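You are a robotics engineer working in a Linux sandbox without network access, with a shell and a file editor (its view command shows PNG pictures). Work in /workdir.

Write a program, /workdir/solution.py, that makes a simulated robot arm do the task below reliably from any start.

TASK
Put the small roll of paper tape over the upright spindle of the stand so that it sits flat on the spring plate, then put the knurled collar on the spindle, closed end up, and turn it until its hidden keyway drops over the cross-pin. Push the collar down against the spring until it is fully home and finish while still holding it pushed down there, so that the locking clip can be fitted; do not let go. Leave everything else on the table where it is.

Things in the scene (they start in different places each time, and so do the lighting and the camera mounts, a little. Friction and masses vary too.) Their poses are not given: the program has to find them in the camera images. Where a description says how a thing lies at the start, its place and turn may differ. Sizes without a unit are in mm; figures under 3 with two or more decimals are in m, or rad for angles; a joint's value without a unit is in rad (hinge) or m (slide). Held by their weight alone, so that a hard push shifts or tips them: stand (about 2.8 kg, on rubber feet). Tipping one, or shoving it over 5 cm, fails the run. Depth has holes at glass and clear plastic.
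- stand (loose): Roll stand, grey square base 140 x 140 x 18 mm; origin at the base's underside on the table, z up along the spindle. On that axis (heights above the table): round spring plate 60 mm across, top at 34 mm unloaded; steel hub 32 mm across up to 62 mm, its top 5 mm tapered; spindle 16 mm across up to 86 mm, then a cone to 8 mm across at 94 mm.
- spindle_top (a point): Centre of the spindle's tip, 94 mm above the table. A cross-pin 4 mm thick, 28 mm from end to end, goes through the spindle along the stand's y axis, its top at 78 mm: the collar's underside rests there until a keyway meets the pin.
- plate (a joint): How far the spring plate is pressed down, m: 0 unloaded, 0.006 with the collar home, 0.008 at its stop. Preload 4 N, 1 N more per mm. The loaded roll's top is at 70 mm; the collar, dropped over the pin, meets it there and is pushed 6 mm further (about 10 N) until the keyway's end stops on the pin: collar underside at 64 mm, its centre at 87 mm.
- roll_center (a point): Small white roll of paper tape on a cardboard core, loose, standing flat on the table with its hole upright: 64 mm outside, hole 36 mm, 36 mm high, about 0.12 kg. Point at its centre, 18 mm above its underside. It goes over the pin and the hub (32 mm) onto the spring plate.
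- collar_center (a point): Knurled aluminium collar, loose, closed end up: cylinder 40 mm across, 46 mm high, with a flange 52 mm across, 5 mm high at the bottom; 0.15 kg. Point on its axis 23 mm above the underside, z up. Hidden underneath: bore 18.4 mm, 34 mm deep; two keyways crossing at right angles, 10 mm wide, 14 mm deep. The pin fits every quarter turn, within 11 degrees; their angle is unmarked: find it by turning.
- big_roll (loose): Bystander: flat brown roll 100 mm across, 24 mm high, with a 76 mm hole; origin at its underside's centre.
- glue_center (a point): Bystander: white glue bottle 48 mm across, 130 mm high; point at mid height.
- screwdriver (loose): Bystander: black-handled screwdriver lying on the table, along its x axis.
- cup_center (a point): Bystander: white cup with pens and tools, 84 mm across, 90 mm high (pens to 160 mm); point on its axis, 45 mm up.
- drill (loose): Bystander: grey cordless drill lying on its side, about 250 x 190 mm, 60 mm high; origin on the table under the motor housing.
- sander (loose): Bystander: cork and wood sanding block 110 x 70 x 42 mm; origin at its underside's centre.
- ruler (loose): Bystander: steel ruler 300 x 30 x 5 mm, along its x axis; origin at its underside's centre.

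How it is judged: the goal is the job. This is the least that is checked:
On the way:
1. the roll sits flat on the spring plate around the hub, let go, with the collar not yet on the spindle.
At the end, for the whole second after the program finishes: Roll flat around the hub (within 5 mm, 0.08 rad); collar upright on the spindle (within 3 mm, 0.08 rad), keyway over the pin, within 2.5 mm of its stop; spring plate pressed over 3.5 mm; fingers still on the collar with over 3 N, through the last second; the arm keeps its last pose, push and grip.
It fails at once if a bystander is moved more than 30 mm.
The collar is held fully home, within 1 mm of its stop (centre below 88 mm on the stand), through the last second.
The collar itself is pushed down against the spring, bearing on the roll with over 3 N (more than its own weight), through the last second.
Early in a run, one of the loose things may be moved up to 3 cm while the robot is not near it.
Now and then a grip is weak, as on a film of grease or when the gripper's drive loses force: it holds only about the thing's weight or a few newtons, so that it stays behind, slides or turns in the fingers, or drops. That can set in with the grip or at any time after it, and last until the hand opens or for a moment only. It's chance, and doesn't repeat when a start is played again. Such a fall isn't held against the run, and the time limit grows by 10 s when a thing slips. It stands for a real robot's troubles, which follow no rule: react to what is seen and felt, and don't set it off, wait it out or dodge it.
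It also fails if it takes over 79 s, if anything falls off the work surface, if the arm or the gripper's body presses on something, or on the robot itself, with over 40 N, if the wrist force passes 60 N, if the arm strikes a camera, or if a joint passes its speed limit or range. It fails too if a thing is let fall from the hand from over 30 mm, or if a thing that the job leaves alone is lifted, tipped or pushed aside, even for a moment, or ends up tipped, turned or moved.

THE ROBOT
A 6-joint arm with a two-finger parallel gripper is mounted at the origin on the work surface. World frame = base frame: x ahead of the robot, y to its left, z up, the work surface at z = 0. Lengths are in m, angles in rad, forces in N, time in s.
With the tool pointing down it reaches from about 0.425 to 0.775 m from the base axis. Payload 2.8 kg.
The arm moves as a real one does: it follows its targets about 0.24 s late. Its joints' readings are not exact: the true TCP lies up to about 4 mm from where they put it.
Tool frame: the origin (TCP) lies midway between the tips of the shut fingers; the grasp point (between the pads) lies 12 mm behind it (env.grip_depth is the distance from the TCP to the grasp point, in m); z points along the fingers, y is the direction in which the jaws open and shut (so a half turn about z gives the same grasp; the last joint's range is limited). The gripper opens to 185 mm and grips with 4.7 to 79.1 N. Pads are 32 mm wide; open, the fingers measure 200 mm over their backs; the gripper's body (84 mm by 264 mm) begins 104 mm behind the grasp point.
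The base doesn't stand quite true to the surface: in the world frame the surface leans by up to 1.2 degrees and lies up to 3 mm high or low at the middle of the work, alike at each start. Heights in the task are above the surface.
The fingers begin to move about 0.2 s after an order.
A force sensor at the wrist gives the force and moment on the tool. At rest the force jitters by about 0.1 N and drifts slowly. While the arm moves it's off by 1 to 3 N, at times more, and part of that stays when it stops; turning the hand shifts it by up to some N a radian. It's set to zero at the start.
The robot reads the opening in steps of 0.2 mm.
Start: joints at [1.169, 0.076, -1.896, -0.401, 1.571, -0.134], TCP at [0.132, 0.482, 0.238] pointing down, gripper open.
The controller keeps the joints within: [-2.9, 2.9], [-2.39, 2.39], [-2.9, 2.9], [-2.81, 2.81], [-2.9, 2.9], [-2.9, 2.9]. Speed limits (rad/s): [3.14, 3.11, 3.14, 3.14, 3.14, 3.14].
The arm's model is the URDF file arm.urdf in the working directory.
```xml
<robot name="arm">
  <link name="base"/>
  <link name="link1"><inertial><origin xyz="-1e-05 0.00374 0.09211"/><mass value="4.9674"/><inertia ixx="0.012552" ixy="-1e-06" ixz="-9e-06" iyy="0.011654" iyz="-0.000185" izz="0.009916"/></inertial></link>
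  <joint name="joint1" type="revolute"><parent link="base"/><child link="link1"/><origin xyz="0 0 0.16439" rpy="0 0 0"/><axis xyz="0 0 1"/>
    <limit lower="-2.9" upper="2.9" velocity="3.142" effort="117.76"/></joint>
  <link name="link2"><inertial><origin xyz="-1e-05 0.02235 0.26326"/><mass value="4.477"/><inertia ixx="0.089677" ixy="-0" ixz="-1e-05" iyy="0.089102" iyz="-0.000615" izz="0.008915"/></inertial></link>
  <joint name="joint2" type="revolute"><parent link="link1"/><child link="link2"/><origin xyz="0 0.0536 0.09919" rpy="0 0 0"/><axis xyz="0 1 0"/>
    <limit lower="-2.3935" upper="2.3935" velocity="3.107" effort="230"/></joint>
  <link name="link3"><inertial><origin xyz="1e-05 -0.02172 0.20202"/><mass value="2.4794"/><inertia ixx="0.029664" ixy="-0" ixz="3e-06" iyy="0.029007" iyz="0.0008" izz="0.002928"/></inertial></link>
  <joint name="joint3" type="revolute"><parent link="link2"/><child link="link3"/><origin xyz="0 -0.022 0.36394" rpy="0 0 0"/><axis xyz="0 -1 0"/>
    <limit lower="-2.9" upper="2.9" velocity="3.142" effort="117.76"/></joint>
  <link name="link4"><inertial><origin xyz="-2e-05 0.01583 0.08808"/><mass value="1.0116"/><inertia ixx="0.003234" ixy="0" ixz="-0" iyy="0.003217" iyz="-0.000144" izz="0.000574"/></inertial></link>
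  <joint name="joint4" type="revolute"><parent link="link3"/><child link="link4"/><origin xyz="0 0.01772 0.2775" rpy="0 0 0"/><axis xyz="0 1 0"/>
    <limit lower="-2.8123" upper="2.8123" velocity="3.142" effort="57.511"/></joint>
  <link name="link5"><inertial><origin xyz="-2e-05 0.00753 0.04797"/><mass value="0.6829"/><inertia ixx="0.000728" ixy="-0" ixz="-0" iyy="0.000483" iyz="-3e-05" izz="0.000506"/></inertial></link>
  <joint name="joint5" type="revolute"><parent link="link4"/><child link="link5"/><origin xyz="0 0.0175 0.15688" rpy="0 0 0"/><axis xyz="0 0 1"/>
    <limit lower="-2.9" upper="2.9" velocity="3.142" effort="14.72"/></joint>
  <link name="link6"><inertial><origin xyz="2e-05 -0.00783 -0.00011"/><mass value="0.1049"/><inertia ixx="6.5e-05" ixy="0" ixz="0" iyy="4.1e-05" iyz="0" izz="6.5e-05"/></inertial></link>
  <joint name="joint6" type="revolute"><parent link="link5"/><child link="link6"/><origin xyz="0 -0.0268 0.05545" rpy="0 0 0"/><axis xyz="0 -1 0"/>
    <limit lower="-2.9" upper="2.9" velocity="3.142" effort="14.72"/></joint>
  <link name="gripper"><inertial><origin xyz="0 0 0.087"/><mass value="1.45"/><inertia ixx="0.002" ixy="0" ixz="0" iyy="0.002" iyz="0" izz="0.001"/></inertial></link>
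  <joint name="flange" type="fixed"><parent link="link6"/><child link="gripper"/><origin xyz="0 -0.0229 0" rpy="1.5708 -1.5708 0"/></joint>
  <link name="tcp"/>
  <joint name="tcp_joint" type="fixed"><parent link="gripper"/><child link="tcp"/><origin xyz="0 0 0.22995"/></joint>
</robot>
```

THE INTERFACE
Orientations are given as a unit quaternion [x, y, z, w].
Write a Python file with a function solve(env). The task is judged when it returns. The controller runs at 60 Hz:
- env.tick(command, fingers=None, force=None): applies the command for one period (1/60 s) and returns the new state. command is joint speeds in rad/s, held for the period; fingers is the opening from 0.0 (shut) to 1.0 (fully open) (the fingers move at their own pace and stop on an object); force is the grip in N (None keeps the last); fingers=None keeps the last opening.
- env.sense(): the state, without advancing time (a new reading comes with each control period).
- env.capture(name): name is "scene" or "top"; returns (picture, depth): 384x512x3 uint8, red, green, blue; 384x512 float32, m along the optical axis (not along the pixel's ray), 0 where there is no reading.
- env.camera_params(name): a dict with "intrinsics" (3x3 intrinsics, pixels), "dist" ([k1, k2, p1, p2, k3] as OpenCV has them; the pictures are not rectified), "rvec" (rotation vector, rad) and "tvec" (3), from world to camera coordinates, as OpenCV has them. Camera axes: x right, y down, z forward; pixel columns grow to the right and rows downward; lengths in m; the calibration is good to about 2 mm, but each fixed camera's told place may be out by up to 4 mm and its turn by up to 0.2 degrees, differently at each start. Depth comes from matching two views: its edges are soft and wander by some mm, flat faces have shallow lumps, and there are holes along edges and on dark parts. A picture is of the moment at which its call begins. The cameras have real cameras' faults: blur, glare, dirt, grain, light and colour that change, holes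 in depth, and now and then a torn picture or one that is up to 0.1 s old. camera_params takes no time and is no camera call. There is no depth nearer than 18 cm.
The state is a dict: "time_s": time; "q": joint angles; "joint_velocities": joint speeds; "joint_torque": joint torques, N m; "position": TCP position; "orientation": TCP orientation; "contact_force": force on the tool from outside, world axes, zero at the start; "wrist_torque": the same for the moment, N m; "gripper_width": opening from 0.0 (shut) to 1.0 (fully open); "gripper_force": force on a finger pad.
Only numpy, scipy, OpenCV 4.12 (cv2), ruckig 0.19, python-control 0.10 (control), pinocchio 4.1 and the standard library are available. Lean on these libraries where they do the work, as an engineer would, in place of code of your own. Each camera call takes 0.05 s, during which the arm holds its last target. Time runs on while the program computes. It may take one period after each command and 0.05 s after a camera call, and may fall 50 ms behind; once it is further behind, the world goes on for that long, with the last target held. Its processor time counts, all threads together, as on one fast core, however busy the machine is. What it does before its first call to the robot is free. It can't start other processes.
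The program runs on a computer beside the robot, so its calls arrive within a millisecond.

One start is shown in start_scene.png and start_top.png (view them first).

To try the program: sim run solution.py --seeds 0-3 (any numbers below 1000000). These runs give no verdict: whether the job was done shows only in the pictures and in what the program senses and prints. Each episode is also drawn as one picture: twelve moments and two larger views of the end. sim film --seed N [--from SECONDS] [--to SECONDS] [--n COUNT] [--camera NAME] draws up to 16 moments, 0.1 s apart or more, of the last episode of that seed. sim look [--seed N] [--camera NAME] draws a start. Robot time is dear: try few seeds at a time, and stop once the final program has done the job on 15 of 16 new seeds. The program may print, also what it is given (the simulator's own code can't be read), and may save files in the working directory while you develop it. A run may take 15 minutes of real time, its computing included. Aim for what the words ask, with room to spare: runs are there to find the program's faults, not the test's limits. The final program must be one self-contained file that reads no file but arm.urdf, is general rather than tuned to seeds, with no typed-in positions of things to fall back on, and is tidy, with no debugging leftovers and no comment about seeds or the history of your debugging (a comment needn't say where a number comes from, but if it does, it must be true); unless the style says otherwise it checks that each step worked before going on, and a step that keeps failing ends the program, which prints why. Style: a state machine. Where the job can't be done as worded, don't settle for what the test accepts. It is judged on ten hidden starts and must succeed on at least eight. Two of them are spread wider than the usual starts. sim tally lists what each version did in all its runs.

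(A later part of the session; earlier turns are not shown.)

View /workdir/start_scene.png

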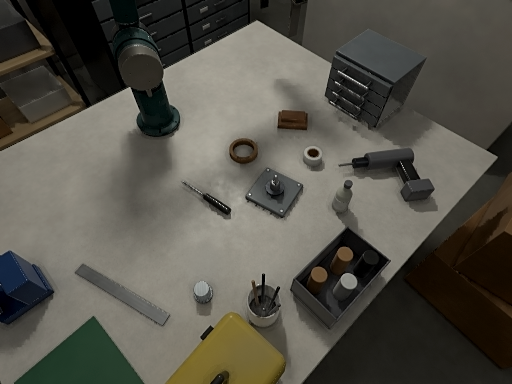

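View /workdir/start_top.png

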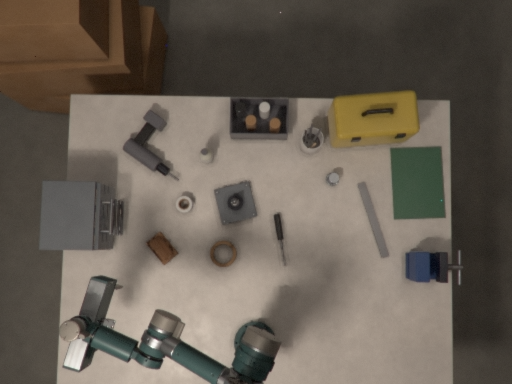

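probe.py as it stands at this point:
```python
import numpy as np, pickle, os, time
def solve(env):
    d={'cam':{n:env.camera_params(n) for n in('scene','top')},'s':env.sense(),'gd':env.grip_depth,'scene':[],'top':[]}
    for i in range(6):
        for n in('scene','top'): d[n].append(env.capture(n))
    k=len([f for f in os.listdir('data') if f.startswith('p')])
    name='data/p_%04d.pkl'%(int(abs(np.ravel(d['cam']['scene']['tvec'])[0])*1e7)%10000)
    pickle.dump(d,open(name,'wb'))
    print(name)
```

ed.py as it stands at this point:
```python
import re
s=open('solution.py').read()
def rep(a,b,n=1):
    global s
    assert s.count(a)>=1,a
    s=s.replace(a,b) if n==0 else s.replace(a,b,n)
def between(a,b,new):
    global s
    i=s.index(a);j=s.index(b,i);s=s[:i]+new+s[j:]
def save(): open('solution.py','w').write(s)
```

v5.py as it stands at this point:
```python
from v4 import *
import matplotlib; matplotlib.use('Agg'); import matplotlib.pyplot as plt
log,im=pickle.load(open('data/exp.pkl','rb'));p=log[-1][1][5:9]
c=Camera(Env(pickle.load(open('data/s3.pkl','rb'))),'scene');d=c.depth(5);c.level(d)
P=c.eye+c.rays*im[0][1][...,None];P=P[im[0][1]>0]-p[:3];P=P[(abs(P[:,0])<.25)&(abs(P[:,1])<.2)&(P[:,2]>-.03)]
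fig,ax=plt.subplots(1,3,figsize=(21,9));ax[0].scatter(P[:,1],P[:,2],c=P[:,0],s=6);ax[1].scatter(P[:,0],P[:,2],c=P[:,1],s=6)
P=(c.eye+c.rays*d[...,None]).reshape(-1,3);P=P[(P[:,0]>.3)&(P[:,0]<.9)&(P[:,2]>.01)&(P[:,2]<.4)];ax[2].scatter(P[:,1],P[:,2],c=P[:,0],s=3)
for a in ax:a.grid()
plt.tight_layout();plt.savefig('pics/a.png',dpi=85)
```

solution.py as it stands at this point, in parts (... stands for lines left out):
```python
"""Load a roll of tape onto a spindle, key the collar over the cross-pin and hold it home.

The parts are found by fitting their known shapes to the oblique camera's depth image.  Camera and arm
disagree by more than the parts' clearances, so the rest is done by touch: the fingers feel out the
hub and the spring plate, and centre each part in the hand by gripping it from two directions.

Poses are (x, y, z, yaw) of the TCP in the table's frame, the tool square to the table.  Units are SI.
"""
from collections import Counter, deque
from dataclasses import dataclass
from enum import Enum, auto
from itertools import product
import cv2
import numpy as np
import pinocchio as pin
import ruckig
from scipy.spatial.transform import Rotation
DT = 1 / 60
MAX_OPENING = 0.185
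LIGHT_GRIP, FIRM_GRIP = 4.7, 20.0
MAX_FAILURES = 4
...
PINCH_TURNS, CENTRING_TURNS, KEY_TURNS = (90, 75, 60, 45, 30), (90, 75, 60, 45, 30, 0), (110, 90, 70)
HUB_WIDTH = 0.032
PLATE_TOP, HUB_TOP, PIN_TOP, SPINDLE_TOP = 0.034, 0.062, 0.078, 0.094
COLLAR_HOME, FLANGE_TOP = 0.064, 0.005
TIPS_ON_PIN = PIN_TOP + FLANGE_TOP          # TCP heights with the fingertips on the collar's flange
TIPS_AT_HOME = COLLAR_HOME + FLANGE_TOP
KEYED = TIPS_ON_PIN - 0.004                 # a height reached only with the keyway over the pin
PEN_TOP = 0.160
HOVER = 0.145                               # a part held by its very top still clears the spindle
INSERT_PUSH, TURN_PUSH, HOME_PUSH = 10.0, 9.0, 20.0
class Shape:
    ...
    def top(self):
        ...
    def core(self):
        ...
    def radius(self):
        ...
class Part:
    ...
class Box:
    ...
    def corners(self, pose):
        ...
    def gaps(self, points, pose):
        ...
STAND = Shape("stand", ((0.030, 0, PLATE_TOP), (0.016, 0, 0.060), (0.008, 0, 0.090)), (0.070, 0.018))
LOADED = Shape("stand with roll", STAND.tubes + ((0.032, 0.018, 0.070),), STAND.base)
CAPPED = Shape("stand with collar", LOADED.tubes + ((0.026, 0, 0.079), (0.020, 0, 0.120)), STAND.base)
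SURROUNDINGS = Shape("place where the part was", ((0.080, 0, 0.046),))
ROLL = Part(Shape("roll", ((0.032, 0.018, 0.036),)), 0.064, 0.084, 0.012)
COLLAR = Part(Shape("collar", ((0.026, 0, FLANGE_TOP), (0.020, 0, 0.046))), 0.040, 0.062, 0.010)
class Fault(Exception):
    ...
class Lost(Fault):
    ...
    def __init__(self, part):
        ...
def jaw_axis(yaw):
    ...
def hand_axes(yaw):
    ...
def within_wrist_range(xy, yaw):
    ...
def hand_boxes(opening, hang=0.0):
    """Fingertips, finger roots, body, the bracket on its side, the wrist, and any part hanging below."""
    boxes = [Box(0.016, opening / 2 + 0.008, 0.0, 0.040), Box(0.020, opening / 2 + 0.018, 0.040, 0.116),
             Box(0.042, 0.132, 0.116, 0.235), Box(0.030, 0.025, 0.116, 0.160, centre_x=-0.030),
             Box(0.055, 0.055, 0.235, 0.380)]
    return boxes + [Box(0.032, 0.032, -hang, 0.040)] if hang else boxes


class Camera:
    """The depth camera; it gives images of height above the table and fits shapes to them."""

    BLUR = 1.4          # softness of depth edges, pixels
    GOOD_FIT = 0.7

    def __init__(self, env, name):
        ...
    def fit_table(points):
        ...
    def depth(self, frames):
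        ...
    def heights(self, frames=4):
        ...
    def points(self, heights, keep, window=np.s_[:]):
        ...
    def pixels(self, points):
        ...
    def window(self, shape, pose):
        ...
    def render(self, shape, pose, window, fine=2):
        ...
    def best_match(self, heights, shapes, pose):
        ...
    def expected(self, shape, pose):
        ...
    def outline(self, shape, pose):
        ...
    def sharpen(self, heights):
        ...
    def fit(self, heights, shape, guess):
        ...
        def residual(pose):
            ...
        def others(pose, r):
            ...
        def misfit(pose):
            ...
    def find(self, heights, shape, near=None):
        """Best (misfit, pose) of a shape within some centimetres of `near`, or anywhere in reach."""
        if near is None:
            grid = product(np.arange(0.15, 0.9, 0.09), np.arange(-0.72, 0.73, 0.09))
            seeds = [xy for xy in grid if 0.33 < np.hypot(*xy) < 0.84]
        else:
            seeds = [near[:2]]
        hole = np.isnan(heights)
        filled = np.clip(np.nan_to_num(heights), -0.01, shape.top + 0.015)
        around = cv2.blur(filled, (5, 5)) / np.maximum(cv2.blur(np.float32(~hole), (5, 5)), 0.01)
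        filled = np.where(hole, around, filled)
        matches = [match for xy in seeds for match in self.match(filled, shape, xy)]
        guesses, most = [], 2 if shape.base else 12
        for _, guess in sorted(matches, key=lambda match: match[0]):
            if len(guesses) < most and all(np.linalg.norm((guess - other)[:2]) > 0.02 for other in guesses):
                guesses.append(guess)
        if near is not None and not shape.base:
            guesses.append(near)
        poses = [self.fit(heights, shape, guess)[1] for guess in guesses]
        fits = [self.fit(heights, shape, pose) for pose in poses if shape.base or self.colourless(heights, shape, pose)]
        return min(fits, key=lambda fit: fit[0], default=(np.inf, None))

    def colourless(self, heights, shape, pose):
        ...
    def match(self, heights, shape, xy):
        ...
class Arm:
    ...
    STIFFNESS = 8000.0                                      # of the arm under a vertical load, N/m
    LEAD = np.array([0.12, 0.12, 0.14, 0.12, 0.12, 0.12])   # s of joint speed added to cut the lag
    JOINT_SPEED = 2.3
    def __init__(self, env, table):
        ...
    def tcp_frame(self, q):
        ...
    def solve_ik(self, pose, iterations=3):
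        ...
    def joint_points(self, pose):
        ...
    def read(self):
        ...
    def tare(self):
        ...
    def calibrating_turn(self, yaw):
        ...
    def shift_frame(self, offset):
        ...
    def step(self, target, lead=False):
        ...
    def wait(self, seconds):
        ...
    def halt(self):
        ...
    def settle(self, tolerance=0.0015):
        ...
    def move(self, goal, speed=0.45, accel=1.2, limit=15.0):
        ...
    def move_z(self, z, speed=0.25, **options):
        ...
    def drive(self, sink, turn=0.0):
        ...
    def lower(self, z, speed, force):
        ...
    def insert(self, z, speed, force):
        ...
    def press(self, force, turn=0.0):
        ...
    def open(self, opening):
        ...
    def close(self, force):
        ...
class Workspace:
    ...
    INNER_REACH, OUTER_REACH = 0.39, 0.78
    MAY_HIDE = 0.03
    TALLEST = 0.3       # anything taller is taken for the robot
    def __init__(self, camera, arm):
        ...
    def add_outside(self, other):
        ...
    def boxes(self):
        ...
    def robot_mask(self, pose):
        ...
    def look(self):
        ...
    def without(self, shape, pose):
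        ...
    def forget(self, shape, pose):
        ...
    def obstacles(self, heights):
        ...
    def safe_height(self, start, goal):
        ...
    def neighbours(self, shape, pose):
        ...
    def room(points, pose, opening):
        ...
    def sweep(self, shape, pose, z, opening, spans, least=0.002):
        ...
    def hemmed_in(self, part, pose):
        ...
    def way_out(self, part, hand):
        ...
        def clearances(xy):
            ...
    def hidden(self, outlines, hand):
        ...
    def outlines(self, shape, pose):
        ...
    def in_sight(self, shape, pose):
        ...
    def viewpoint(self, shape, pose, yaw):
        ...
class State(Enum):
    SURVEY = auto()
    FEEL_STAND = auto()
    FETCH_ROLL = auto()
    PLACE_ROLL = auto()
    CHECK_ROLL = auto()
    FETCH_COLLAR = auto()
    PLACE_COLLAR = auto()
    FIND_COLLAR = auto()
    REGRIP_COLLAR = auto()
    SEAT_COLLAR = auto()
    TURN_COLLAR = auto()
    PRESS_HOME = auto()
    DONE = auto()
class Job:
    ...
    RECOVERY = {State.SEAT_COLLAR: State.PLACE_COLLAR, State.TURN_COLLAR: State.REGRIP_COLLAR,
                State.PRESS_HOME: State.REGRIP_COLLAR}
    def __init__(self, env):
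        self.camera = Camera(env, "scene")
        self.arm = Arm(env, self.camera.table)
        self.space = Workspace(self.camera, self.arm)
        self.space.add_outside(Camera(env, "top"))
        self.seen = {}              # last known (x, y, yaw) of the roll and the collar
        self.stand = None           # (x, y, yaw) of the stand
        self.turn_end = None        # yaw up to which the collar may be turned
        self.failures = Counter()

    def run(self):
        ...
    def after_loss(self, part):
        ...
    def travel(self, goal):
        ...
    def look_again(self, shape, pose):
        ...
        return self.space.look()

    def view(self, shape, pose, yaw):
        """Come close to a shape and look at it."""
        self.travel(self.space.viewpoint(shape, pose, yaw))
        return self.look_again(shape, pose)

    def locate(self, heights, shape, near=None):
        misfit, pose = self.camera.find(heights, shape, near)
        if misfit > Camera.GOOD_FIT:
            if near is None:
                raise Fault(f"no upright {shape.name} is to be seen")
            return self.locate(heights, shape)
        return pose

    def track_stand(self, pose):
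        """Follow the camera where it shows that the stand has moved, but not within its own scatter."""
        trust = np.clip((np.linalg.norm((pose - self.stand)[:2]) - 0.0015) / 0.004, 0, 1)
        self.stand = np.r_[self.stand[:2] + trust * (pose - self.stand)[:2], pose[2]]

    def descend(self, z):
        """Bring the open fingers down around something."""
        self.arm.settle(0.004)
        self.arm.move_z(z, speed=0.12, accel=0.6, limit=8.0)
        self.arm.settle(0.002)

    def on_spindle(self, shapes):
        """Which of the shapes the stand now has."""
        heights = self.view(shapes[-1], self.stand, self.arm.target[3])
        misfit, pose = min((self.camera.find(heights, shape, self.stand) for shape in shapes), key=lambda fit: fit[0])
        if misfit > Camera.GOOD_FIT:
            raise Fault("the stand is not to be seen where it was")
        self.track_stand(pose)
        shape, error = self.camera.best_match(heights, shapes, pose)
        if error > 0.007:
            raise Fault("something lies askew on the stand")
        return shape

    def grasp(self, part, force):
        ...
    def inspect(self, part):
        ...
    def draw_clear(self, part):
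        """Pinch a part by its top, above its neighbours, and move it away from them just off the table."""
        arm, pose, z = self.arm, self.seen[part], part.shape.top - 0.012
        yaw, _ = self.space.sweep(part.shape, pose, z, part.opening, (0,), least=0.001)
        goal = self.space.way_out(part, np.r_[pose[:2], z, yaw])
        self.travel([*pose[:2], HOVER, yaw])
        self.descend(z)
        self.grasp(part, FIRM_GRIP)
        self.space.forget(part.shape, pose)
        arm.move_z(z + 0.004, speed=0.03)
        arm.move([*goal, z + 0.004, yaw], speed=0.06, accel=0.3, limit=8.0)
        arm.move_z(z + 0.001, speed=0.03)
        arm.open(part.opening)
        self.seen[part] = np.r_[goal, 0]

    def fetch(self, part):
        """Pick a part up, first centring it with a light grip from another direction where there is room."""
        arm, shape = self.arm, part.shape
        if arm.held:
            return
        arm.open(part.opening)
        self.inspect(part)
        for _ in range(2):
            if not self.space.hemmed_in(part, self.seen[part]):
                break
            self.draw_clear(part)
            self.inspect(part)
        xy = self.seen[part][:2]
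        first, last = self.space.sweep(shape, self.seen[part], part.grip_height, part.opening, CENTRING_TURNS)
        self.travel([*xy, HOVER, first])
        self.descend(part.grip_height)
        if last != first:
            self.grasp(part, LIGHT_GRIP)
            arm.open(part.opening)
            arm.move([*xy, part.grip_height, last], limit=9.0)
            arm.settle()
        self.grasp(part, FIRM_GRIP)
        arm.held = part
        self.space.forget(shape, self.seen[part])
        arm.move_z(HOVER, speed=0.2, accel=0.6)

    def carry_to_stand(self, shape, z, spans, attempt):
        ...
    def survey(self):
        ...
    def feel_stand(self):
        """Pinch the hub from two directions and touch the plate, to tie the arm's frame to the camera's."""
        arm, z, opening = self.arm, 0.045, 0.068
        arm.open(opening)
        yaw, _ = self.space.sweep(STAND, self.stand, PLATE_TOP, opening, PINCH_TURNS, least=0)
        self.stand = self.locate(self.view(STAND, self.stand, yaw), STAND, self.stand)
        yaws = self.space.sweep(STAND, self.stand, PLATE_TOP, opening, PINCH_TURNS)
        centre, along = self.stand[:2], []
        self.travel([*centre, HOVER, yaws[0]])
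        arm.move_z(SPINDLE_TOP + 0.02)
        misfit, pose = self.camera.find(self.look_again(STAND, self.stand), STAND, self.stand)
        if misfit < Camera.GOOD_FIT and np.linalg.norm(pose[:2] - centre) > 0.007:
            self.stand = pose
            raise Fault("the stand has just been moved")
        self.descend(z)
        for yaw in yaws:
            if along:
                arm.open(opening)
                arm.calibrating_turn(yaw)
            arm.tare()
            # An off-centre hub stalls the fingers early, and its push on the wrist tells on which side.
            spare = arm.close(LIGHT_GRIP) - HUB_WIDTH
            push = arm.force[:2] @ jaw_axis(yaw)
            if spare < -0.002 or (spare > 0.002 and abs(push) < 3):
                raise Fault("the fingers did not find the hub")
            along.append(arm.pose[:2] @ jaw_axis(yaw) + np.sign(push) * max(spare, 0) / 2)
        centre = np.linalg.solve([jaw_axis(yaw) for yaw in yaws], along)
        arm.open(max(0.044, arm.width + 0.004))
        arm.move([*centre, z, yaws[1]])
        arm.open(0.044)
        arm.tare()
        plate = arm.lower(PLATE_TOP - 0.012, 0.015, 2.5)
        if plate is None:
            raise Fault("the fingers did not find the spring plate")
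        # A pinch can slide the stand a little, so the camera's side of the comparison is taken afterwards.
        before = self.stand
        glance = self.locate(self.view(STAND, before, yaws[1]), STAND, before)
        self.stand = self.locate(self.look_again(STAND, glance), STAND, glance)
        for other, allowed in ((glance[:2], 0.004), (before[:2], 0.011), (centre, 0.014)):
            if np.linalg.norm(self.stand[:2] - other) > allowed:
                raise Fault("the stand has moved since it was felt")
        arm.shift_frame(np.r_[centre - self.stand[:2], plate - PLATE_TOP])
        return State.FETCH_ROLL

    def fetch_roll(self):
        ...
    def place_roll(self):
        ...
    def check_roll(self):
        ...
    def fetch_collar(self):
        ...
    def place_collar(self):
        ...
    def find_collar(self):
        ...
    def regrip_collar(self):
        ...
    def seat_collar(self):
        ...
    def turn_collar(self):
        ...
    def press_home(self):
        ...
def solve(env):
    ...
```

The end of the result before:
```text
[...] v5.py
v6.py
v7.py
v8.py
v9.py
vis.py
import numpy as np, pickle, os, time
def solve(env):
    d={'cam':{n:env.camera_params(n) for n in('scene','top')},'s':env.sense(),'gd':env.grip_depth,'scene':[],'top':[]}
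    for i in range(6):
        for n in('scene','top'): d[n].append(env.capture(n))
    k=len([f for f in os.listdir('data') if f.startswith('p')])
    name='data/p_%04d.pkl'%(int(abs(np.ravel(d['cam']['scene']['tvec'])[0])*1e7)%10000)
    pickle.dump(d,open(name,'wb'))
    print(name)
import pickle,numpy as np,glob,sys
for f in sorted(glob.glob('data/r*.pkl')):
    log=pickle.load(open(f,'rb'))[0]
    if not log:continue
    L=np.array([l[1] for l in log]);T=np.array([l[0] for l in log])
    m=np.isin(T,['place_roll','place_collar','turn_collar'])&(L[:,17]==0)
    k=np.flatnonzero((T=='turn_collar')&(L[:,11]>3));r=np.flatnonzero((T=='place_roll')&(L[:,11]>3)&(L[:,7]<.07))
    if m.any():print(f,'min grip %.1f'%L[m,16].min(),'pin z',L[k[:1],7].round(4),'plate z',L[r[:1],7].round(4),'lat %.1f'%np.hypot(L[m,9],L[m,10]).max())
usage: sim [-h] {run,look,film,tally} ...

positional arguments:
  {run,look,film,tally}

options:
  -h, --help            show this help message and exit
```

```bash
cd /workdir && cat vis.py; python - <<'E'
import pickle,numpy as np
log=pickle.load(open('data/r3948.pkl','rb'))[0];L=np.array([l[1] for l in log])
np.set_printoptions(suppress=True,linewidth=160,precision=3)
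print(np.c_[L[-14:,0],L[-14:,3]*1e3,L[-14:,7]*1e3,L[-14:,9:12]])
d=pickle.load(open('data/s0.pkl','rb'));print(type(d),d.keys() if isinstance(d,dict) else len(d)); print(d['cam'])
E
sim run probe.py --seeds 3010 | grep -v drawn
```

```text
import numpy as np, cv2, warnings
from scipy.optimize import least_squares
from scipy.spatial.transform import Rotation
# (outer radius, hole radius, top height)
ROLL=[(.032,.018,.036)]
COLLAR=[(.026,0,.005),(.020,0,.046)]
POST=[(.030,0,.034),(.016,0,.060),(.008,0,.090)]
class View:
    def __init__(s,cam):
        v,u=np.mgrid[:384,:512]
        px=np.stack([u,v],-1).reshape(-1,1,2).astype(np.float32)
        r=cv2.undistortPoints(px,cam['intrinsics'],cam['dist']).reshape(384,512,2)
        s.cam=cam;R=cv2.Rodrigues(cam['rvec'])[0]
        s.rays=np.dstack([r,np.ones((384,512))])@R; s.eye=-R.T@cam['tvec']
    def level(s,dep):
        P=s.eye+s.rays*dep[...,None]
        m=(P[...,0]>.15)&(P[...,0]<.8)&(abs(P[...,1])<.6)&(abs(P[...,2])<.03)
        Q=P[m][::3];k=np.ones(len(Q),bool);A=np.c_[Q[:,:2],np.ones(len(Q))]
        for t in(.015,.008,.006,.005):
            c=np.linalg.lstsq(A[k],Q[k,2],rcond=None)[0];k=abs(Q[:,2]-A@c)<t
        n=np.r_[-c[:2],1];n/=np.linalg.norm(n)
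        s.R=Rotation.align_vectors([n],[[0,0,1]])[0].as_matrix();s.o=np.r_[0,0,c[2]]
        s.rays=s.rays@s.R;s.eye=(s.eye-s.o)@s.R
        s.slope=s.rays[...,:2]/s.rays[...,2:];s.ground=s.eye[:2]-s.slope*s.eye[2]
    def H(s,dep): return s.eye[2]+s.rays[...,2]*dep
    def pix(s,p):
        return cv2.projectPoints(np.atleast_2d(p)@s.R.T+s.o,s.cam['rvec'],s.cam['tvec'],s.cam['intrinsics'],s.cam['dist'])[0].reshape(-1,2)
    def render(s,win,model,pose,sig,box=False,ss=3):
        g=cv2.resize(s.ground[win],None,fx=ss,fy=ss)-pose[:2];k=cv2.resize(s.slope[win],None,fx=ss,fy=ss)
        a=(k*k).sum(-1);b=(g*k).sum(-1)/a;c=(g*g).sum(-1)/a
        H=np.zeros(a.shape)
        for R,r,top in model:
            d=b*b-c+R*R/a;q=np.sqrt(np.maximum(d,0));hi=np.minimum(q-b,top)
            h=np.where((d>0)&(hi>=-q-b),hi,0)
            if r:
                d=b*b-c+r*r/a;q=np.sqrt(np.maximum(d,0))
                h=np.where((d>0)&(abs(top+b)<q),-q-b,h)
            H=np.maximum(H,h)
        if box:
            C,S=np.cos(pose[2]),np.sin(pose[2]);M=np.array([[C,-S],[S,C]])
            G=g@M;K=k@M;t1=(-.07-G)/K;t2=(.07-G)/K
            lo=np.minimum(t1,t2).max(-1);hi=np.minimum(np.maximum(t1,t2).min(-1),.018)
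            H=np.maximum(H,np.where(hi>=lo,hi,0))
        H=cv2.resize(H,None,fx=1/ss,fy=1/ss,interpolation=cv2.INTER_AREA)
        return cv2.GaussianBlur(H,(0,0),sig)
[[  6.55   84.     97.237  -1.004   1.692   0.523]
 [  6.567  82.     95.265  -1.001   1.503   0.225]
 [  6.583  80.     93.275  -0.939   1.423   0.374]
 [  6.6    78.     91.267  -0.848   1.607   0.443]
 [  6.617  76.     89.261  -1.01    1.737  -0.105]
 [  6.633  74.     87.249  -1.352   1.675  -0.214]
 [  6.65   72.     85.24   -1.466   1.402   0.093]
 [  6.667  70.     83.236  -1.456   0.92    0.393]
 [  6.683  68.     81.237  -1.546   0.869   0.604]
 [  6.7    66.     79.244  -1.657   0.98    0.693]
 [  6.717  64.009  77.27   -2.632   1.184   3.468]
 [  6.733  62.043  75.881 -14.258   3.554  29.525]
 [  6.75   75.881  74.884 -38.704   8.89   75.22 ]
 [  6.75   75.881  74.884 -38.704   8.89   75.22 ]]
<class 'dict'> dict_keys(['cam', 's', 'gd', 'scene', 'top'])
{'scene': {'intrinsics': array([[327.84,   0.  , 253.34],
       [  0.  , 327.84, 196.54],
       [  0.  ,   0.  ,   1.  ]]), 'dist': array([0.05, 0.  , 0.  , 0.  , 0.  ]), 'rvec': array([ 2.425,  1.059, -0.276]), 'tvec': array([-0.339, -0.299,  1.235])}, 'top': {'intrinsics': array([[486.827,   0.   , 260.513],
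       [  0.   , 486.827, 204.3  ],
       [  0.   ,   0.   ,   1.   ]]), 'dist': array([-0.001,  0.   ,  0.   ,  0.   ,  0.   ]), 'rvec': array([ 2.17 , -2.183,  0.116]), 'tvec': array([-0.026,  0.53 ,  1.809])}}
seed 3010: ran (1.9 s)
  peaks (forces smoothed over 0.04 s; joint_speed as a share of its limit): {'wrist_N': 0.15, 'joint_speed': 0.0}
  printed:
    data/p_3618.pkl
1 run
```

```bash
cd /workdir && mv data/p_3618.pkl data/s3010.pkl && cat > t1.py <<'E'
import pickle,glob,numpy as np,time,sys
from solution import *
class Env:
    def __init__(s,d):s.d=d;s.i={'scene':0,'top':0}
    def camera_params(s,n):return s.d['cam'][n]
    def capture(s,n):
        s.i[n]+=1;return s.d[n][s.i[n]%len(s.d[n])]
np.set_printoptions(suppress=True,precision=1)
for f in sorted(glob.glob('data/s*.pkl')):
    d=pickle.load(open(f,'rb'));e=Env(d)
    if not d.get('top'):continue
    out=[]
    cs=[Camera(e,n) for n in('scene','top')];hs=[c.heights() for c in cs]
    for sh in(STAND,ROLL.shape,COLLAR.shape):
        t=time.time();r=[c.find(h,sh) for c,h in zip(cs,hs)]
        out.append('%s %.2f %.2f %s'%(sh.name,r[0][0],r[1][0],None if r[1][1] is None else (r[1][1]-r[0][1])[:2]*1e3))
    print(f,' | '.join(out), r[1][1]*1e3)
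E
python t1.py
```

```bash
cd /workdir && cat > t2.py <<'E'
exec(open('t1.py').read().split('for f in')[0])
import matplotlib; matplotlib.use('Agg'); import matplotlib.pyplot as plt
d=pickle.load(open('data/s3010.pkl','rb'));e=Env(d)
cs=[Camera(e,n) for n in('scene','top')];hs=[c.heights() for c in cs]
fig,ax=plt.subplots(2,3,figsize=(18,11))
for i,(c,h) in enumerate(zip(cs,hs)):
    u,v=c.pixels([.64,.24,.03])[0].astype(int);w=np.s_[max(v-45,0):v+45,u-55:u+55]
    ax[i,0].imshow((c.picture/c.picture.max())[w]);ax[i,1].imshow(h[w],vmin=0,vmax=.1);ax[i,2].imshow(h,vmin=0,vmax=.1)
    ax[i,2].plot(*c.pixels([.103,.742,.03])[0],'r+')
plt.tight_layout();plt.savefig('pics/a.png',dpi=80)
E
python t2.py
```

View /workdir/pics/a.png

```text
data/s0.pkl stand 0.21 0.71 [6.8 0.2] | roll 0.29 0.59 [7.1 5.6] | collar 0.28 0.74 [6.5 5.8] [ 470.9 -262.9    0. ]
data/s1.pkl stand 0.23 0.59 [-4.7  9.9] | roll 0.22 0.67 [-1. 11.] | collar 0.29 0.82 [-3.3  7. ] [ 564.3 -366.9    0. ]
data/s11.pkl stand 0.23 0.65 [-0.8  4.9] | roll 0.39 0.92 [-3.2  5.3] | collar 0.55 0.76 [-3.1 10.6] [525.6 462.4   0. ]
data/s14.pkl stand 0.16 0.59 [-0.5  2.2] | roll 0.25 0.75 [-3.7  3.2] | collar 0.23 0.62 [-3.5  1.7] [398.3 239.5   0. ]
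data/s17.pkl stand 0.23 0.52 [-8.1  4.1] | roll 0.22 0.74 [-5.1  7.2] | collar 0.34 0.63 [-5.7  7.7] [620.3 225.4   0. ]
data/s18.pkl stand 0.22 0.63 [1.5 0.9] | roll 0.20 0.80 [-2.5  4.1] | collar 0.23 0.58 [-4.6 -4.6] [616.9 364.    0. ]
data/s2.pkl stand 0.24 0.55 [0.8 2.4] | roll 0.41 0.69 [0.4 8.6] | collar 0.16 0.74 [ 6.6 -6.4] [ 614.7 -305.1    0. ]
data/s2004.pkl stand 0.22 0.71 [-3.4  6.3] | roll 0.21 0.68 [-3.8  5.9] | collar 0.21 0.64 [-3.3  1.2] [ 525.6 -338.2    0. ]
data/s21.pkl stand 0.27 0.63 [6.5 9. ] | roll 0.30 0.83 [0.6 3.7] | collar 0.21 0.76 [ 6.5 10.1] [593.5 277.4   0. ]
data/s22.pkl stand 0.20 0.57 [ 5.6 -3.3] | roll 0.25 0.59 [ 0.3 -0.1] | collar 0.23 0.88 [ 4.2 -8.1] [462.5 380.    0. ]
data/s26.pkl stand 0.29 0.53 [-3.2 -0.9] | roll 0.33 0.88 [-5.2 -1.2] | collar 0.39 0.61 [-2.2  3. ] [533. 372.   0.]
data/s27.pkl stand 0.20 0.64 [-3.2 -9.9] | roll 0.34 0.77 [ 0.3 -9.4] | collar 0.36 0.67 [-1.6 -3.7] [ 551.4 -173.5    0. ]
data/s29.pkl stand 0.18 0.67 [-4.6  1.4] | roll 0.33 0.60 [-2.9  1.3] | collar 0.32 0.74 [-4.2  2.2] [ 401.4 -239.6    0. ]
data/s3.pkl stand 0.13 0.96 [-0.7 -4.2] | roll 0.37 0.69 [  1.5 -10. ] | collar 0.36 0.59 [-4.3 -2.1] [ 561.6 -378.7    0. ]
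data/s3010.pkl stand 0.21 0.51 [-9.2  2.5] | roll 0.31 0.92 [-9.8  1.4] | collar 0.85 0.54 [ 558.7 -486.3] [657.4 253.8   0. ]
data/s32.pkl stand 0.18 0.58 [-1.9  5.5] | roll 0.26 0.72 [-2.4  7.3] | collar 0.24 0.70 [-4.5  8. ] [647.1 297.6   0. ]
data/s34.pkl stand 0.20 0.47 [ 4.7 -4.9] | roll 0.28 0.84 [ 1.8 -5.2] | collar 0.25 0.53 [-2.3 -9. ] [549.9 252.2   0. ]
data/s36.pkl stand 0.21 0.60 [-5.9 -6. ] | roll 0.34 0.69 [-2.2 -4.3] | collar 0.27 0.71 [1.3 2.5] [ 624.5 -334.4    0. ]
data/s38.pkl stand 0.24 0.60 [3.4 7.2] | roll 0.39 0.65 [7.3 6.9] | collar 0.18 0.77 [2.8 2.5] [537.  239.4   0. ]
data/s39.pkl stand 0.20 0.61 [ 0.3 -5.8] | roll 0.29 0.71 [ 1.  -7.1] | collar 0.36 0.64 [-1.1 -3.3] [566.9 401.1   0. ]
data/s4.pkl stand 0.18 0.52 [-1.3 -5. ] | roll 0.31 0.68 [ 2.5 -1.5] | collar 0.24 0.63 [-3.  -0.5] [ 636.  -322.1    0. ]
data/s40.pkl stand 0.25 0.50 [-11.2  -6. ] | roll 0.28 0.87 [-9.9 -9.1] | collar 0.28 0.83 [-13.9  -5.5] [488.  223.5   0. ]
data/s44.pkl stand 0.19 0.56 [-3.4 -2. ] | roll 0.45 0.81 [-3.9  4.7] | collar 0.29 0.79 [-3.2  2.8] [ 529.6 -288.3    0. ]
data/s47.pkl stand 0.22 0.66 [ 7.5 11.2] | roll 0.34 0.68 [6.5 6.6] | collar 0.17 0.69 [ 8.4 16.5] [ 516.7 -330.3    0. ]
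data/s5.pkl stand 0.19 0.58 [-2.1  5.2] | roll 0.26 0.61 [-0.7 -3.8] | collar 0.32 0.78 [-0.9  1.9] [401.4 398.3   0. ]
data/s52.pkl stand 0.20 0.55 [-0.7 -9.5] | roll 0.31 0.79 [ 1.  -2.7] | collar 0.25 0.80 [ 2.  -5.2] [ 461.8 -191.8    0. ]
data/s53.pkl stand 0.19 0.68 [-4.2 -9.3] | roll 0.29 0.60 [ 4.2 -9.2] | collar 0.49 0.79 [ -6.4 -15.1] [492.  346.6   0. ]
data/s58.pkl stand 0.24 0.71 [3.2 0.9] | roll 0.27 0.67 [9.1 6.5] | collar 0.36 0.87 [1.6 1.6] [595. 403.   0.]
data/s6.pkl stand 0.22 0.71 [ -7.2 -10.1] | roll 0.38 0.53 [-5.  -2.1] | collar 0.25 0.66 [-2.9 -5.6] [605.  370.8   0. ]
data/s61.pkl stand 0.19 0.48 [-2.4 -5.3] | roll 0.26 0.86 [-1.6  2.6] | collar 0.27 0.59 [-3.5 -6.1] [599.3 254.8   0. ]
data/s7.pkl stand 0.16 0.62 [0.1 0.8] | roll 0.31 0.75 [ 3.5 -0.7] | collar 0.20 0.60 [-2.1 -7.3] [ 383.9 -293.6    0. ]
```

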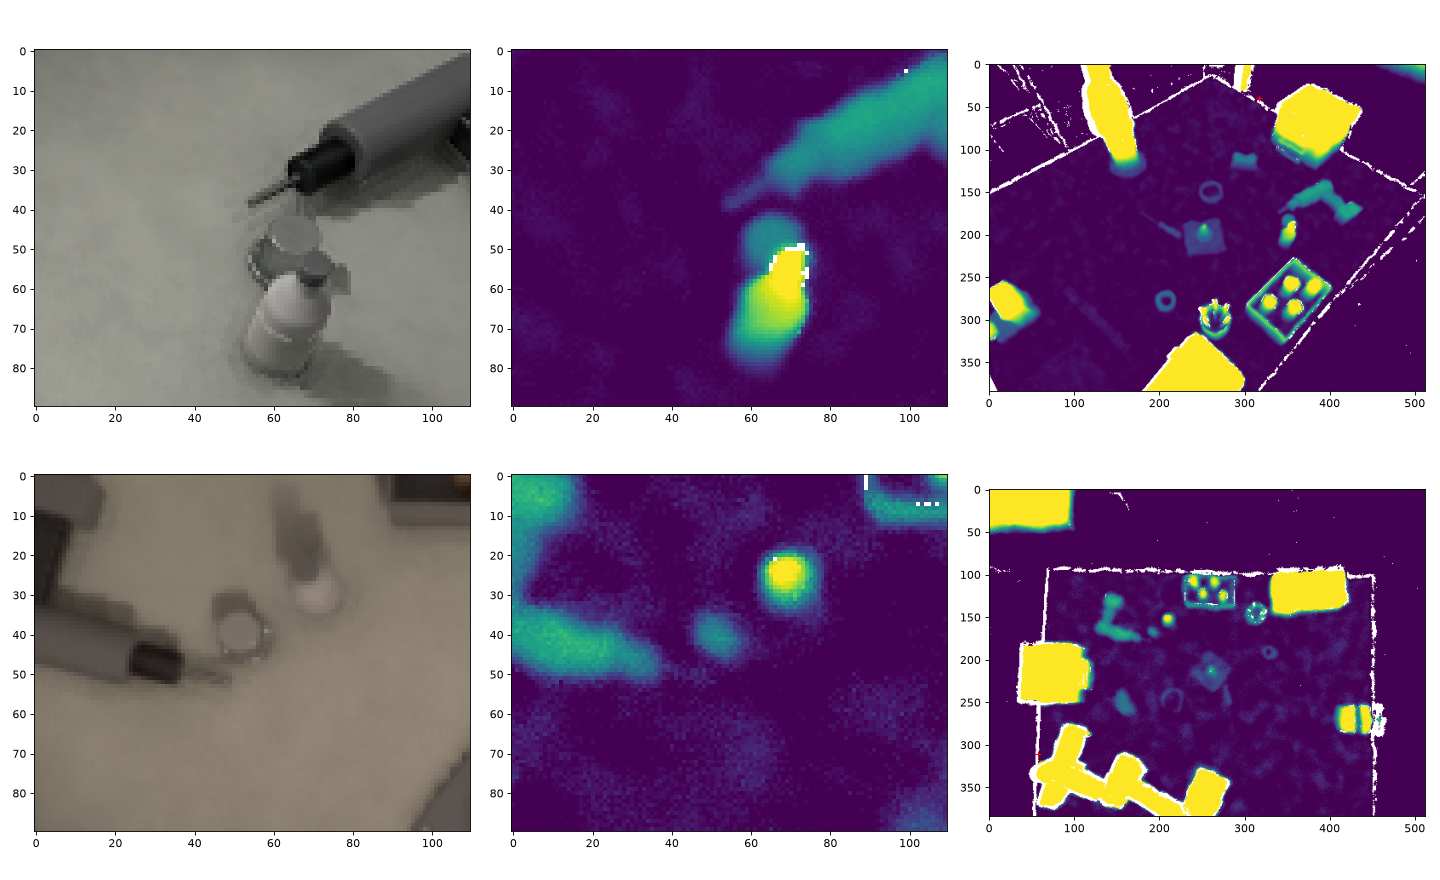

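```bash
cd /workdir && cat > t3.py <<'E'
exec(open('t1.py').read().split('for f in')[0])
np.set_printoptions(suppress=True,precision=4)
d=pickle.load(open('data/s3010.pkl','rb'));e=Env(d)
cs=[Camera(e,n) for n in('scene','top')];hs=[c.heights() for c in cs]
c,h=cs[0],hs[0]
for g in ([.6574,.2538,0],[.6666,.2513,0],[.66,.26,0],[.675,.245,0]):
    g=np.array(g);r=c.fit(h,COLLAR.shape,g);print(r,c.fit(h,COLLAR.shape,r[1]),c.colourless(h,COLLAR.shape,r[1]),c.find(h,COLLAR.shape,g))
log,looks,params=pickle.load(open('data/r3618.pkl','rb'))
for t,H in looks:
    H=H.astype(np.float32);print(t,c.fit(H,COLLAR.shape,np.array([.6666,.2513,0])))
import matplotlib; matplotlib.use('Agg'); import matplotlib.pyplot as plt
p=c.fit(h,COLLAR.shape,np.array([.6666,.2513,0]))[1];w=c.window(COLLAR.shape,p)
fig,ax=plt.subplots(2,3,figsize=(18,11));ax=ax.ravel()
m=c.render(COLLAR.shape,p,w);ax[0].imshow(h[w],vmin=0,vmax=.08);ax[1].imshow(m,vmin=0,vmax=.08);ax[2].imshow((m-h[w])*c.outline(COLLAR.shape,p)[w],vmin=-.02,vmax=.02,cmap='bwr')
log,looks,params=pickle.load(open('data/r3948.pkl','rb'))
for a,(t,H) in zip(ax[3:],looks):a.imshow(H[150:280,170:310].astype(float),vmin=0,vmax=.1)
plt.tight_layout();plt.savefig('pics/a.png',dpi=70)
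E
python t3.py
```

View /workdir/pics/a.png

```text
(0.45632442831993103, array([0.6694, 0.2483, 0.    ])) (0.4966578483581543, array([0.6694, 0.2483, 0.    ])) True (0.4966578483581543, array([0.6694, 0.2483, 0.    ]))
(0.4937165379524231, array([0.6694, 0.2483, 0.    ])) (0.49690428376197815, array([0.6694, 0.2483, 0.    ])) True (0.49690428376197815, array([0.6694, 0.2483, 0.    ]))
(0.48002204298973083, array([0.6694, 0.2483, 0.    ])) (0.49661681056022644, array([0.6694, 0.2483, 0.    ])) True (0.49661681056022644, array([0.6694, 0.2483, 0.    ]))
(0.543584942817688, array([0.6694, 0.2484, 0.    ])) (0.49693602323532104, array([0.6694, 0.2484, 0.    ])) True (0.49693602323532104, array([0.6694, 0.2484, 0.    ]))
0.15 (0.5450230836868286, array([0.669 , 0.2497, 0.    ]))
4.2083 (0.49786606431007385, array([0.669 , 0.2485, 0.    ]))
5.575 (0.5157313346862793, array([0.6693, 0.2483, 0.    ]))
13.4083 (0.5093255043029785, array([0.6696, 0.2474, 0.    ]))
13.4083 (0.5367922782897949, array([0.6686, 0.2486, 0.    ]))
15.275 (0.5052575469017029, array([0.6687, 0.2489, 0.    ]))
22.3667 (0.47092247009277344, array([0.6701, 0.2474, 0.    ]))
28.75 (0.535193145275116, array([0.6697, 0.2485, 0.    ]))
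31.5333 (0.5340421199798584, array([0.6701, 0.2482, 0.    ]))
32.2833 (0.5748276710510254, array([0.6695, 0.2478, 0.    ]))
32.2833 (0.4999818205833435, array([0.6697, 0.2493, 0.    ]))
32.2833 (0.5143222212791443, array([0.6698, 0.2477, 0.    ]))
32.2833 (0.5940719842910767, array([0.6704, 0.249 , 0.    ]))
32.2833 (0.5357560515403748, array([0.6688, 0.249 , 0.    ]))
35.0167 (0.4940929412841797, array([0.6701, 0.2482, 0.    ]))
35.0167 (0.5391737818717957, array([0.6685, 0.2486, 0.    ]))
```

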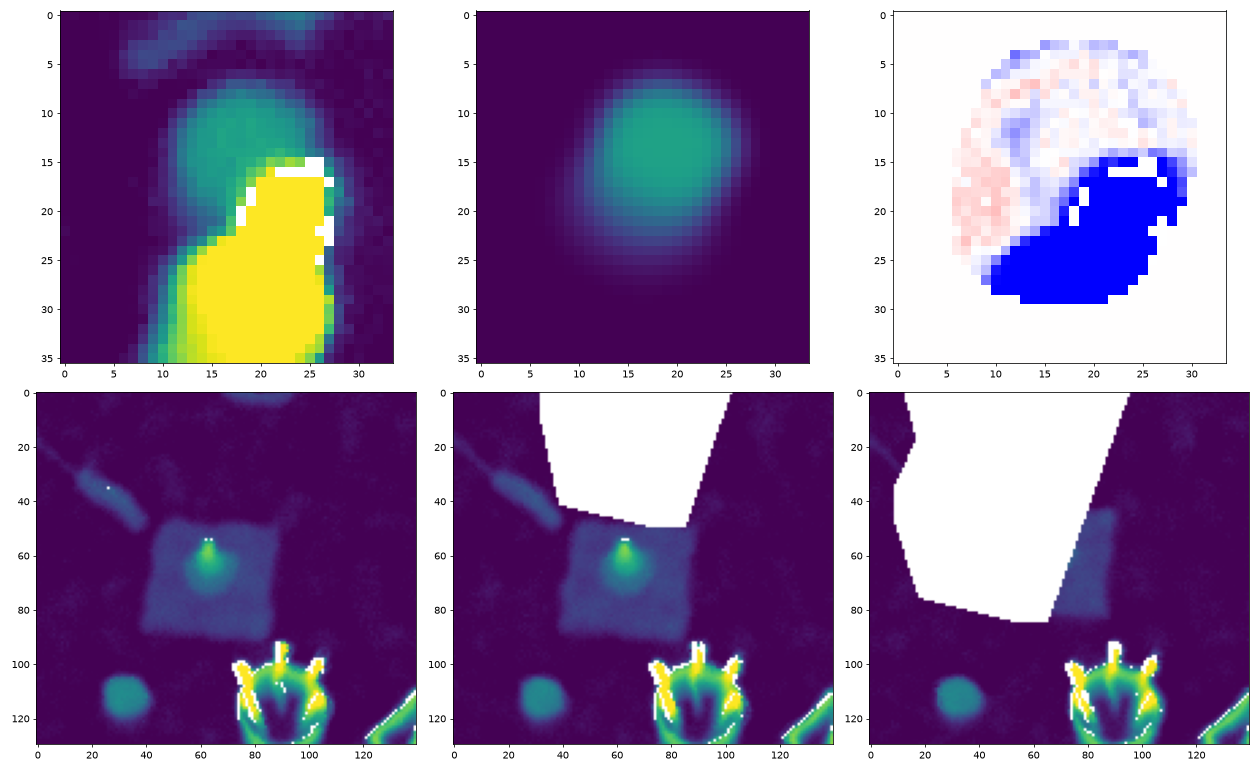

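```bash
cd /workdir && cat > e17.py <<'E'
from ed import *
rep("    GOOD_FIT = 0.7\n","    CLEAR_FIT, GOOD_FIT = 0.45, 0.7\n")
rep('''        return min(fits, key=lambda fit: fit[0], default=(np.inf, None))
''','''        if near is not None and not shape.base:     # a half-hidden part fits poorly: credit it for being there
            fits = [(misfit - 0.25 * (np.linalg.norm((pose - near)[:2]) < 0.02), pose) for misfit, pose in fits]
        return min(fits, key=lambda fit: fit[0], default=(np.inf, None))

    def has_moved(self, shape, pose, before, after):
        """Whether the edges of a shape's base differ between two images, wherever both show them."""
        window = self.window(shape, pose)
        before, after = before[window], after[window]
        low = np.maximum(before, after) < shape.base[1] + 0.008
        return np.count_nonzero(low & (np.abs(after - before) > shape.base[1] / 2)) > 20
''')
rep('''        self.camera = Camera(env, "scene")
''','''        self.camera, self.overhead = Camera(env, "scene"), Camera(env, "top")
''')
rep('add_outside(Camera(env, "top"))','add_outside(self.overhead)')
between("    def locate(","    def track_stand",'''    def locate(self, heights, shape, near=None):
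        """Find a shape about `near`, or else anywhere; the coarse overhead camera can hint at a half-hidden one."""
        misfit, pose = self.camera.find(heights, shape, near)
        if near is not None:
            return pose if misfit < Camera.GOOD_FIT else self.locate(heights, shape)
        if misfit > Camera.CLEAR_FIT:
            _, hint = self.overhead.find(self.overhead.heights(), shape)
            misfit, pose = min((misfit, pose), self.camera.find(heights, shape, hint), key=lambda fit: fit[0])
        if misfit > Camera.GOOD_FIT:
            raise Fault(f"no upright {shape.name} is to be seen")
        return pose

''')
between("    def descend(","    def on_spindle",'''    def descend(self, shape, z):
        """Bring the open fingers down around a shape, slowly enough to stop gently should they land on it."""
        self.arm.settle(0.004)
        self.arm.move_z(min(shape.top + 0.012, self.arm.target[2]), speed=0.2, limit=8.0)
        self.arm.move_z(z, speed=0.035, limit=6.0)
        self.arm.settle(0.002)

''')
rep('''        self.descend(z)
        self.grasp(part, FIRM_GRIP)''','''        self.descend(part.shape, z)
        self.grasp(part, FIRM_GRIP)''')
rep("self.descend(part.grip_height)","self.descend(shape, part.grip_height)")
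rep('''        self.stand = self.locate(self.view(STAND, self.stand, yaw), STAND, self.stand)
''','''        heights = self.view(STAND, self.stand, yaw)
        self.stand = self.locate(heights, STAND, self.stand)
''')
between("        misfit, pose = self.camera.find(self.look_again(STAND","        for yaw in yaws:",'''        if self.camera.has_moved(STAND, self.stand, heights, self.look_again(STAND, self.stand)):
            raise Fault("the stand has just been moved")
        self.descend(STAND, z)
''')
rep("            self.descend(z)\n","            self.descend(CAPPED, z)\n")
rep("""The parts are found by fitting their known shapes to the oblique camera's depth image.""","""The parts are found by fitting their known shapes to the oblique camera's depth image.""")
save()
E
python e17.py; grep -n "descend" solution.py; cat > t4.py <<'E'
exec(open('t1.py').read().split('for f in')[0])
def cnt(c,p,a,b):
    w=c.window(STAND,p);a,b=a[w],b[w];low=np.maximum(a,b)<.026
    return np.count_nonzero(low&(abs(a-b)>.009))
for f in sorted(glob.glob('data/s*.pkl')):
    d=pickle.load(open(f,'rb'));e=Env(d)
    j=Job.__new__(Job);j.camera,j.overhead=Camera(e,'scene'),Camera(e,'top');h=j.camera.heights()
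    r=[j.locate(h,s) for s in(STAND,ROLL.shape,COLLAR.shape)]
    o=[j.camera.find(h,s)[1] for s in(STAND,ROLL.shape,COLLAR.shape)]
    e.i['scene']=0;a=j.camera.heights(3);b=j.camera.heights(3)
    print(f,[round(float(np.linalg.norm((x-y)[:2]))*1e3) for x,y in zip(r,o)],cnt(j.camera,r[0],a,b),[cnt(j.camera,r[0],a,np.roll(b,k,1)) for k in(1,2,3,6)])
    if '3010' in f:
        L=[x[1].astype(np.float32) for x in pickle.load(open('data/r3618.pkl','rb'))[1]];print('3010',cnt(j.camera,r[0],L[1],L[2]),[ (x[0],j.camera.find(x[1].astype(np.float32),ROLL.shape,r[1])[1]*1e3) for x in pickle.load(open('data/r3618.pkl','rb'))[1][:5]])
        L=[x[1].astype(np.float32) for x in pickle.load(open('data/r3948.pkl','rb'))[1]];print('3014',cnt(j.camera,[.524,-.099,0],L[1],L[2]),cnt(j.camera,[.524,-.099,0],L[0],L[1]))
E
python t4.py
```

```text
804:    def descend(self, shape, z):
844:        self.descend(part.shape, z)
868:        self.descend(shape, part.grip_height)
914:        self.descend(STAND, z)
990:            self.descend(CAPPED, z)
data/s0.pkl [0, 0, 0] 23 [np.int64(102), np.int64(266), np.int64(434), np.int64(785)]
data/s1.pkl [0, 0, 0] 25 [np.int64(51), np.int64(195), np.int64(355), np.int64(649)]
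data/s11.pkl [0, 0, 0] 27 [np.int64(51), np.int64(149), np.int64(271), np.int64(620)]
data/s14.pkl [0, 0, 0] 35 [np.int64(130), np.int64(323), np.int64(481), np.int64(817)]
data/s17.pkl [0, 0, 0] 19 [np.int64(39), np.int64(164), np.int64(371), np.int64(886)]
data/s18.pkl [0, 0, 0] 8 [np.int64(35), np.int64(178), np.int64(376), np.int64(788)]
data/s2.pkl [0, 0, 0] 5 [np.int64(21), np.int64(130), np.int64(279), np.int64(655)]
data/s2004.pkl [0, 0, 0] 25 [np.int64(52), np.int64(162), np.int64(359), np.int64(746)]
data/s21.pkl [0, 0, 0] 3 [np.int64(18), np.int64(139), np.int64(327), np.int64(750)]
data/s22.pkl [0, 0, 0] 4 [np.int64(57), np.int64(200), np.int64(409), np.int64(966)]
data/s26.pkl [0, 0, 0] 13 [np.int64(41), np.int64(122), np.int64(256), np.int64(665)]
data/s27.pkl [0, 0, 0] 20 [np.int64(52), np.int64(145), np.int64(292), np.int64(646)]
data/s29.pkl [0, 0, 0] 19 [np.int64(42), np.int64(195), np.int64(365), np.int64(856)]
data/s3.pkl [0, 0, 0] 2 [np.int64(4), np.int64(97), np.int64(289), np.int64(738)]
data/s3010.pkl [0, 0, 753] 2 [np.int64(14), np.int64(95), np.int64(245), np.int64(631)]
3010 0 [(0.15, array([ 590.2, -269.2,    0. ])), (4.2083, array([ 590. , -269.2,    0. ])), (5.575, array([ 609.5, -247.5,    0. ])), (13.4083, array([ 609.6, -248. ,    0. ])), (13.4083, array([ 609.7, -247.5,    0. ]))]
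3014 356 18
data/s32.pkl [0, 0, 0] 3 [np.int64(48), np.int64(213), np.int64(423), np.int64(946)]
data/s34.pkl [0, 0, 0] 5 [np.int64(24), np.int64(83), np.int64(238), np.int64(700)]
data/s36.pkl [0, 0, 0] 0 [np.int64(7), np.int64(79), np.int64(233), np.int64(808)]
data/s38.pkl [0, 0, 0] 9 [np.int64(31), np.int64(122), np.int64(298), np.int64(926)]
data/s39.pkl [0, 0, 0] 28 [np.int64(116), np.int64(268), np.int64(430), np.int64(949)]
data/s4.pkl [0, 0, 0] 4 [np.int64(64), np.int64(193), np.int64(340), np.int64(637)]
data/s40.pkl [0, 0, 0] 16 [np.int64(111), np.int64(300), np.int64(442), np.int64(739)]
data/s44.pkl [0, 0, 0] 21 [np.int64(83), np.int64(246), np.int64(468), np.int64(838)]
data/s47.pkl [0, 0, 0] 27 [np.int64(57), np.int64(165), np.int64(316), np.int64(639)]
data/s5.pkl [0, 0, 0] 6 [np.int64(16), np.int64(149), np.int64(351), np.int64(822)]
data/s52.pkl [0, 0, 0] 1 [np.int64(34), np.int64(185), np.int64(352), np.int64(766)]
data/s53.pkl [0, 0, 0] 10 [np.int64(22), np.int64(140), np.int64(327), np.int64(747)]
data/s58.pkl [0, 0, 0] 28 [np.int64(86), np.int64(256), np.int64(467), np.int64(883)]
data/s6.pkl [0, 0, 0] 6 [np.int64(11), np.int64(73), np.int64(190), np.int64(633)]
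data/s61.pkl [0, 0, 0] 11 [np.int64(43), np.int64(164), np.int64(307), np.int64(677)]
data/s7.pkl [0, 0, 0] 0 [np.int64(19), np.int64(122), np.int64(319), np.int64(836)]
```

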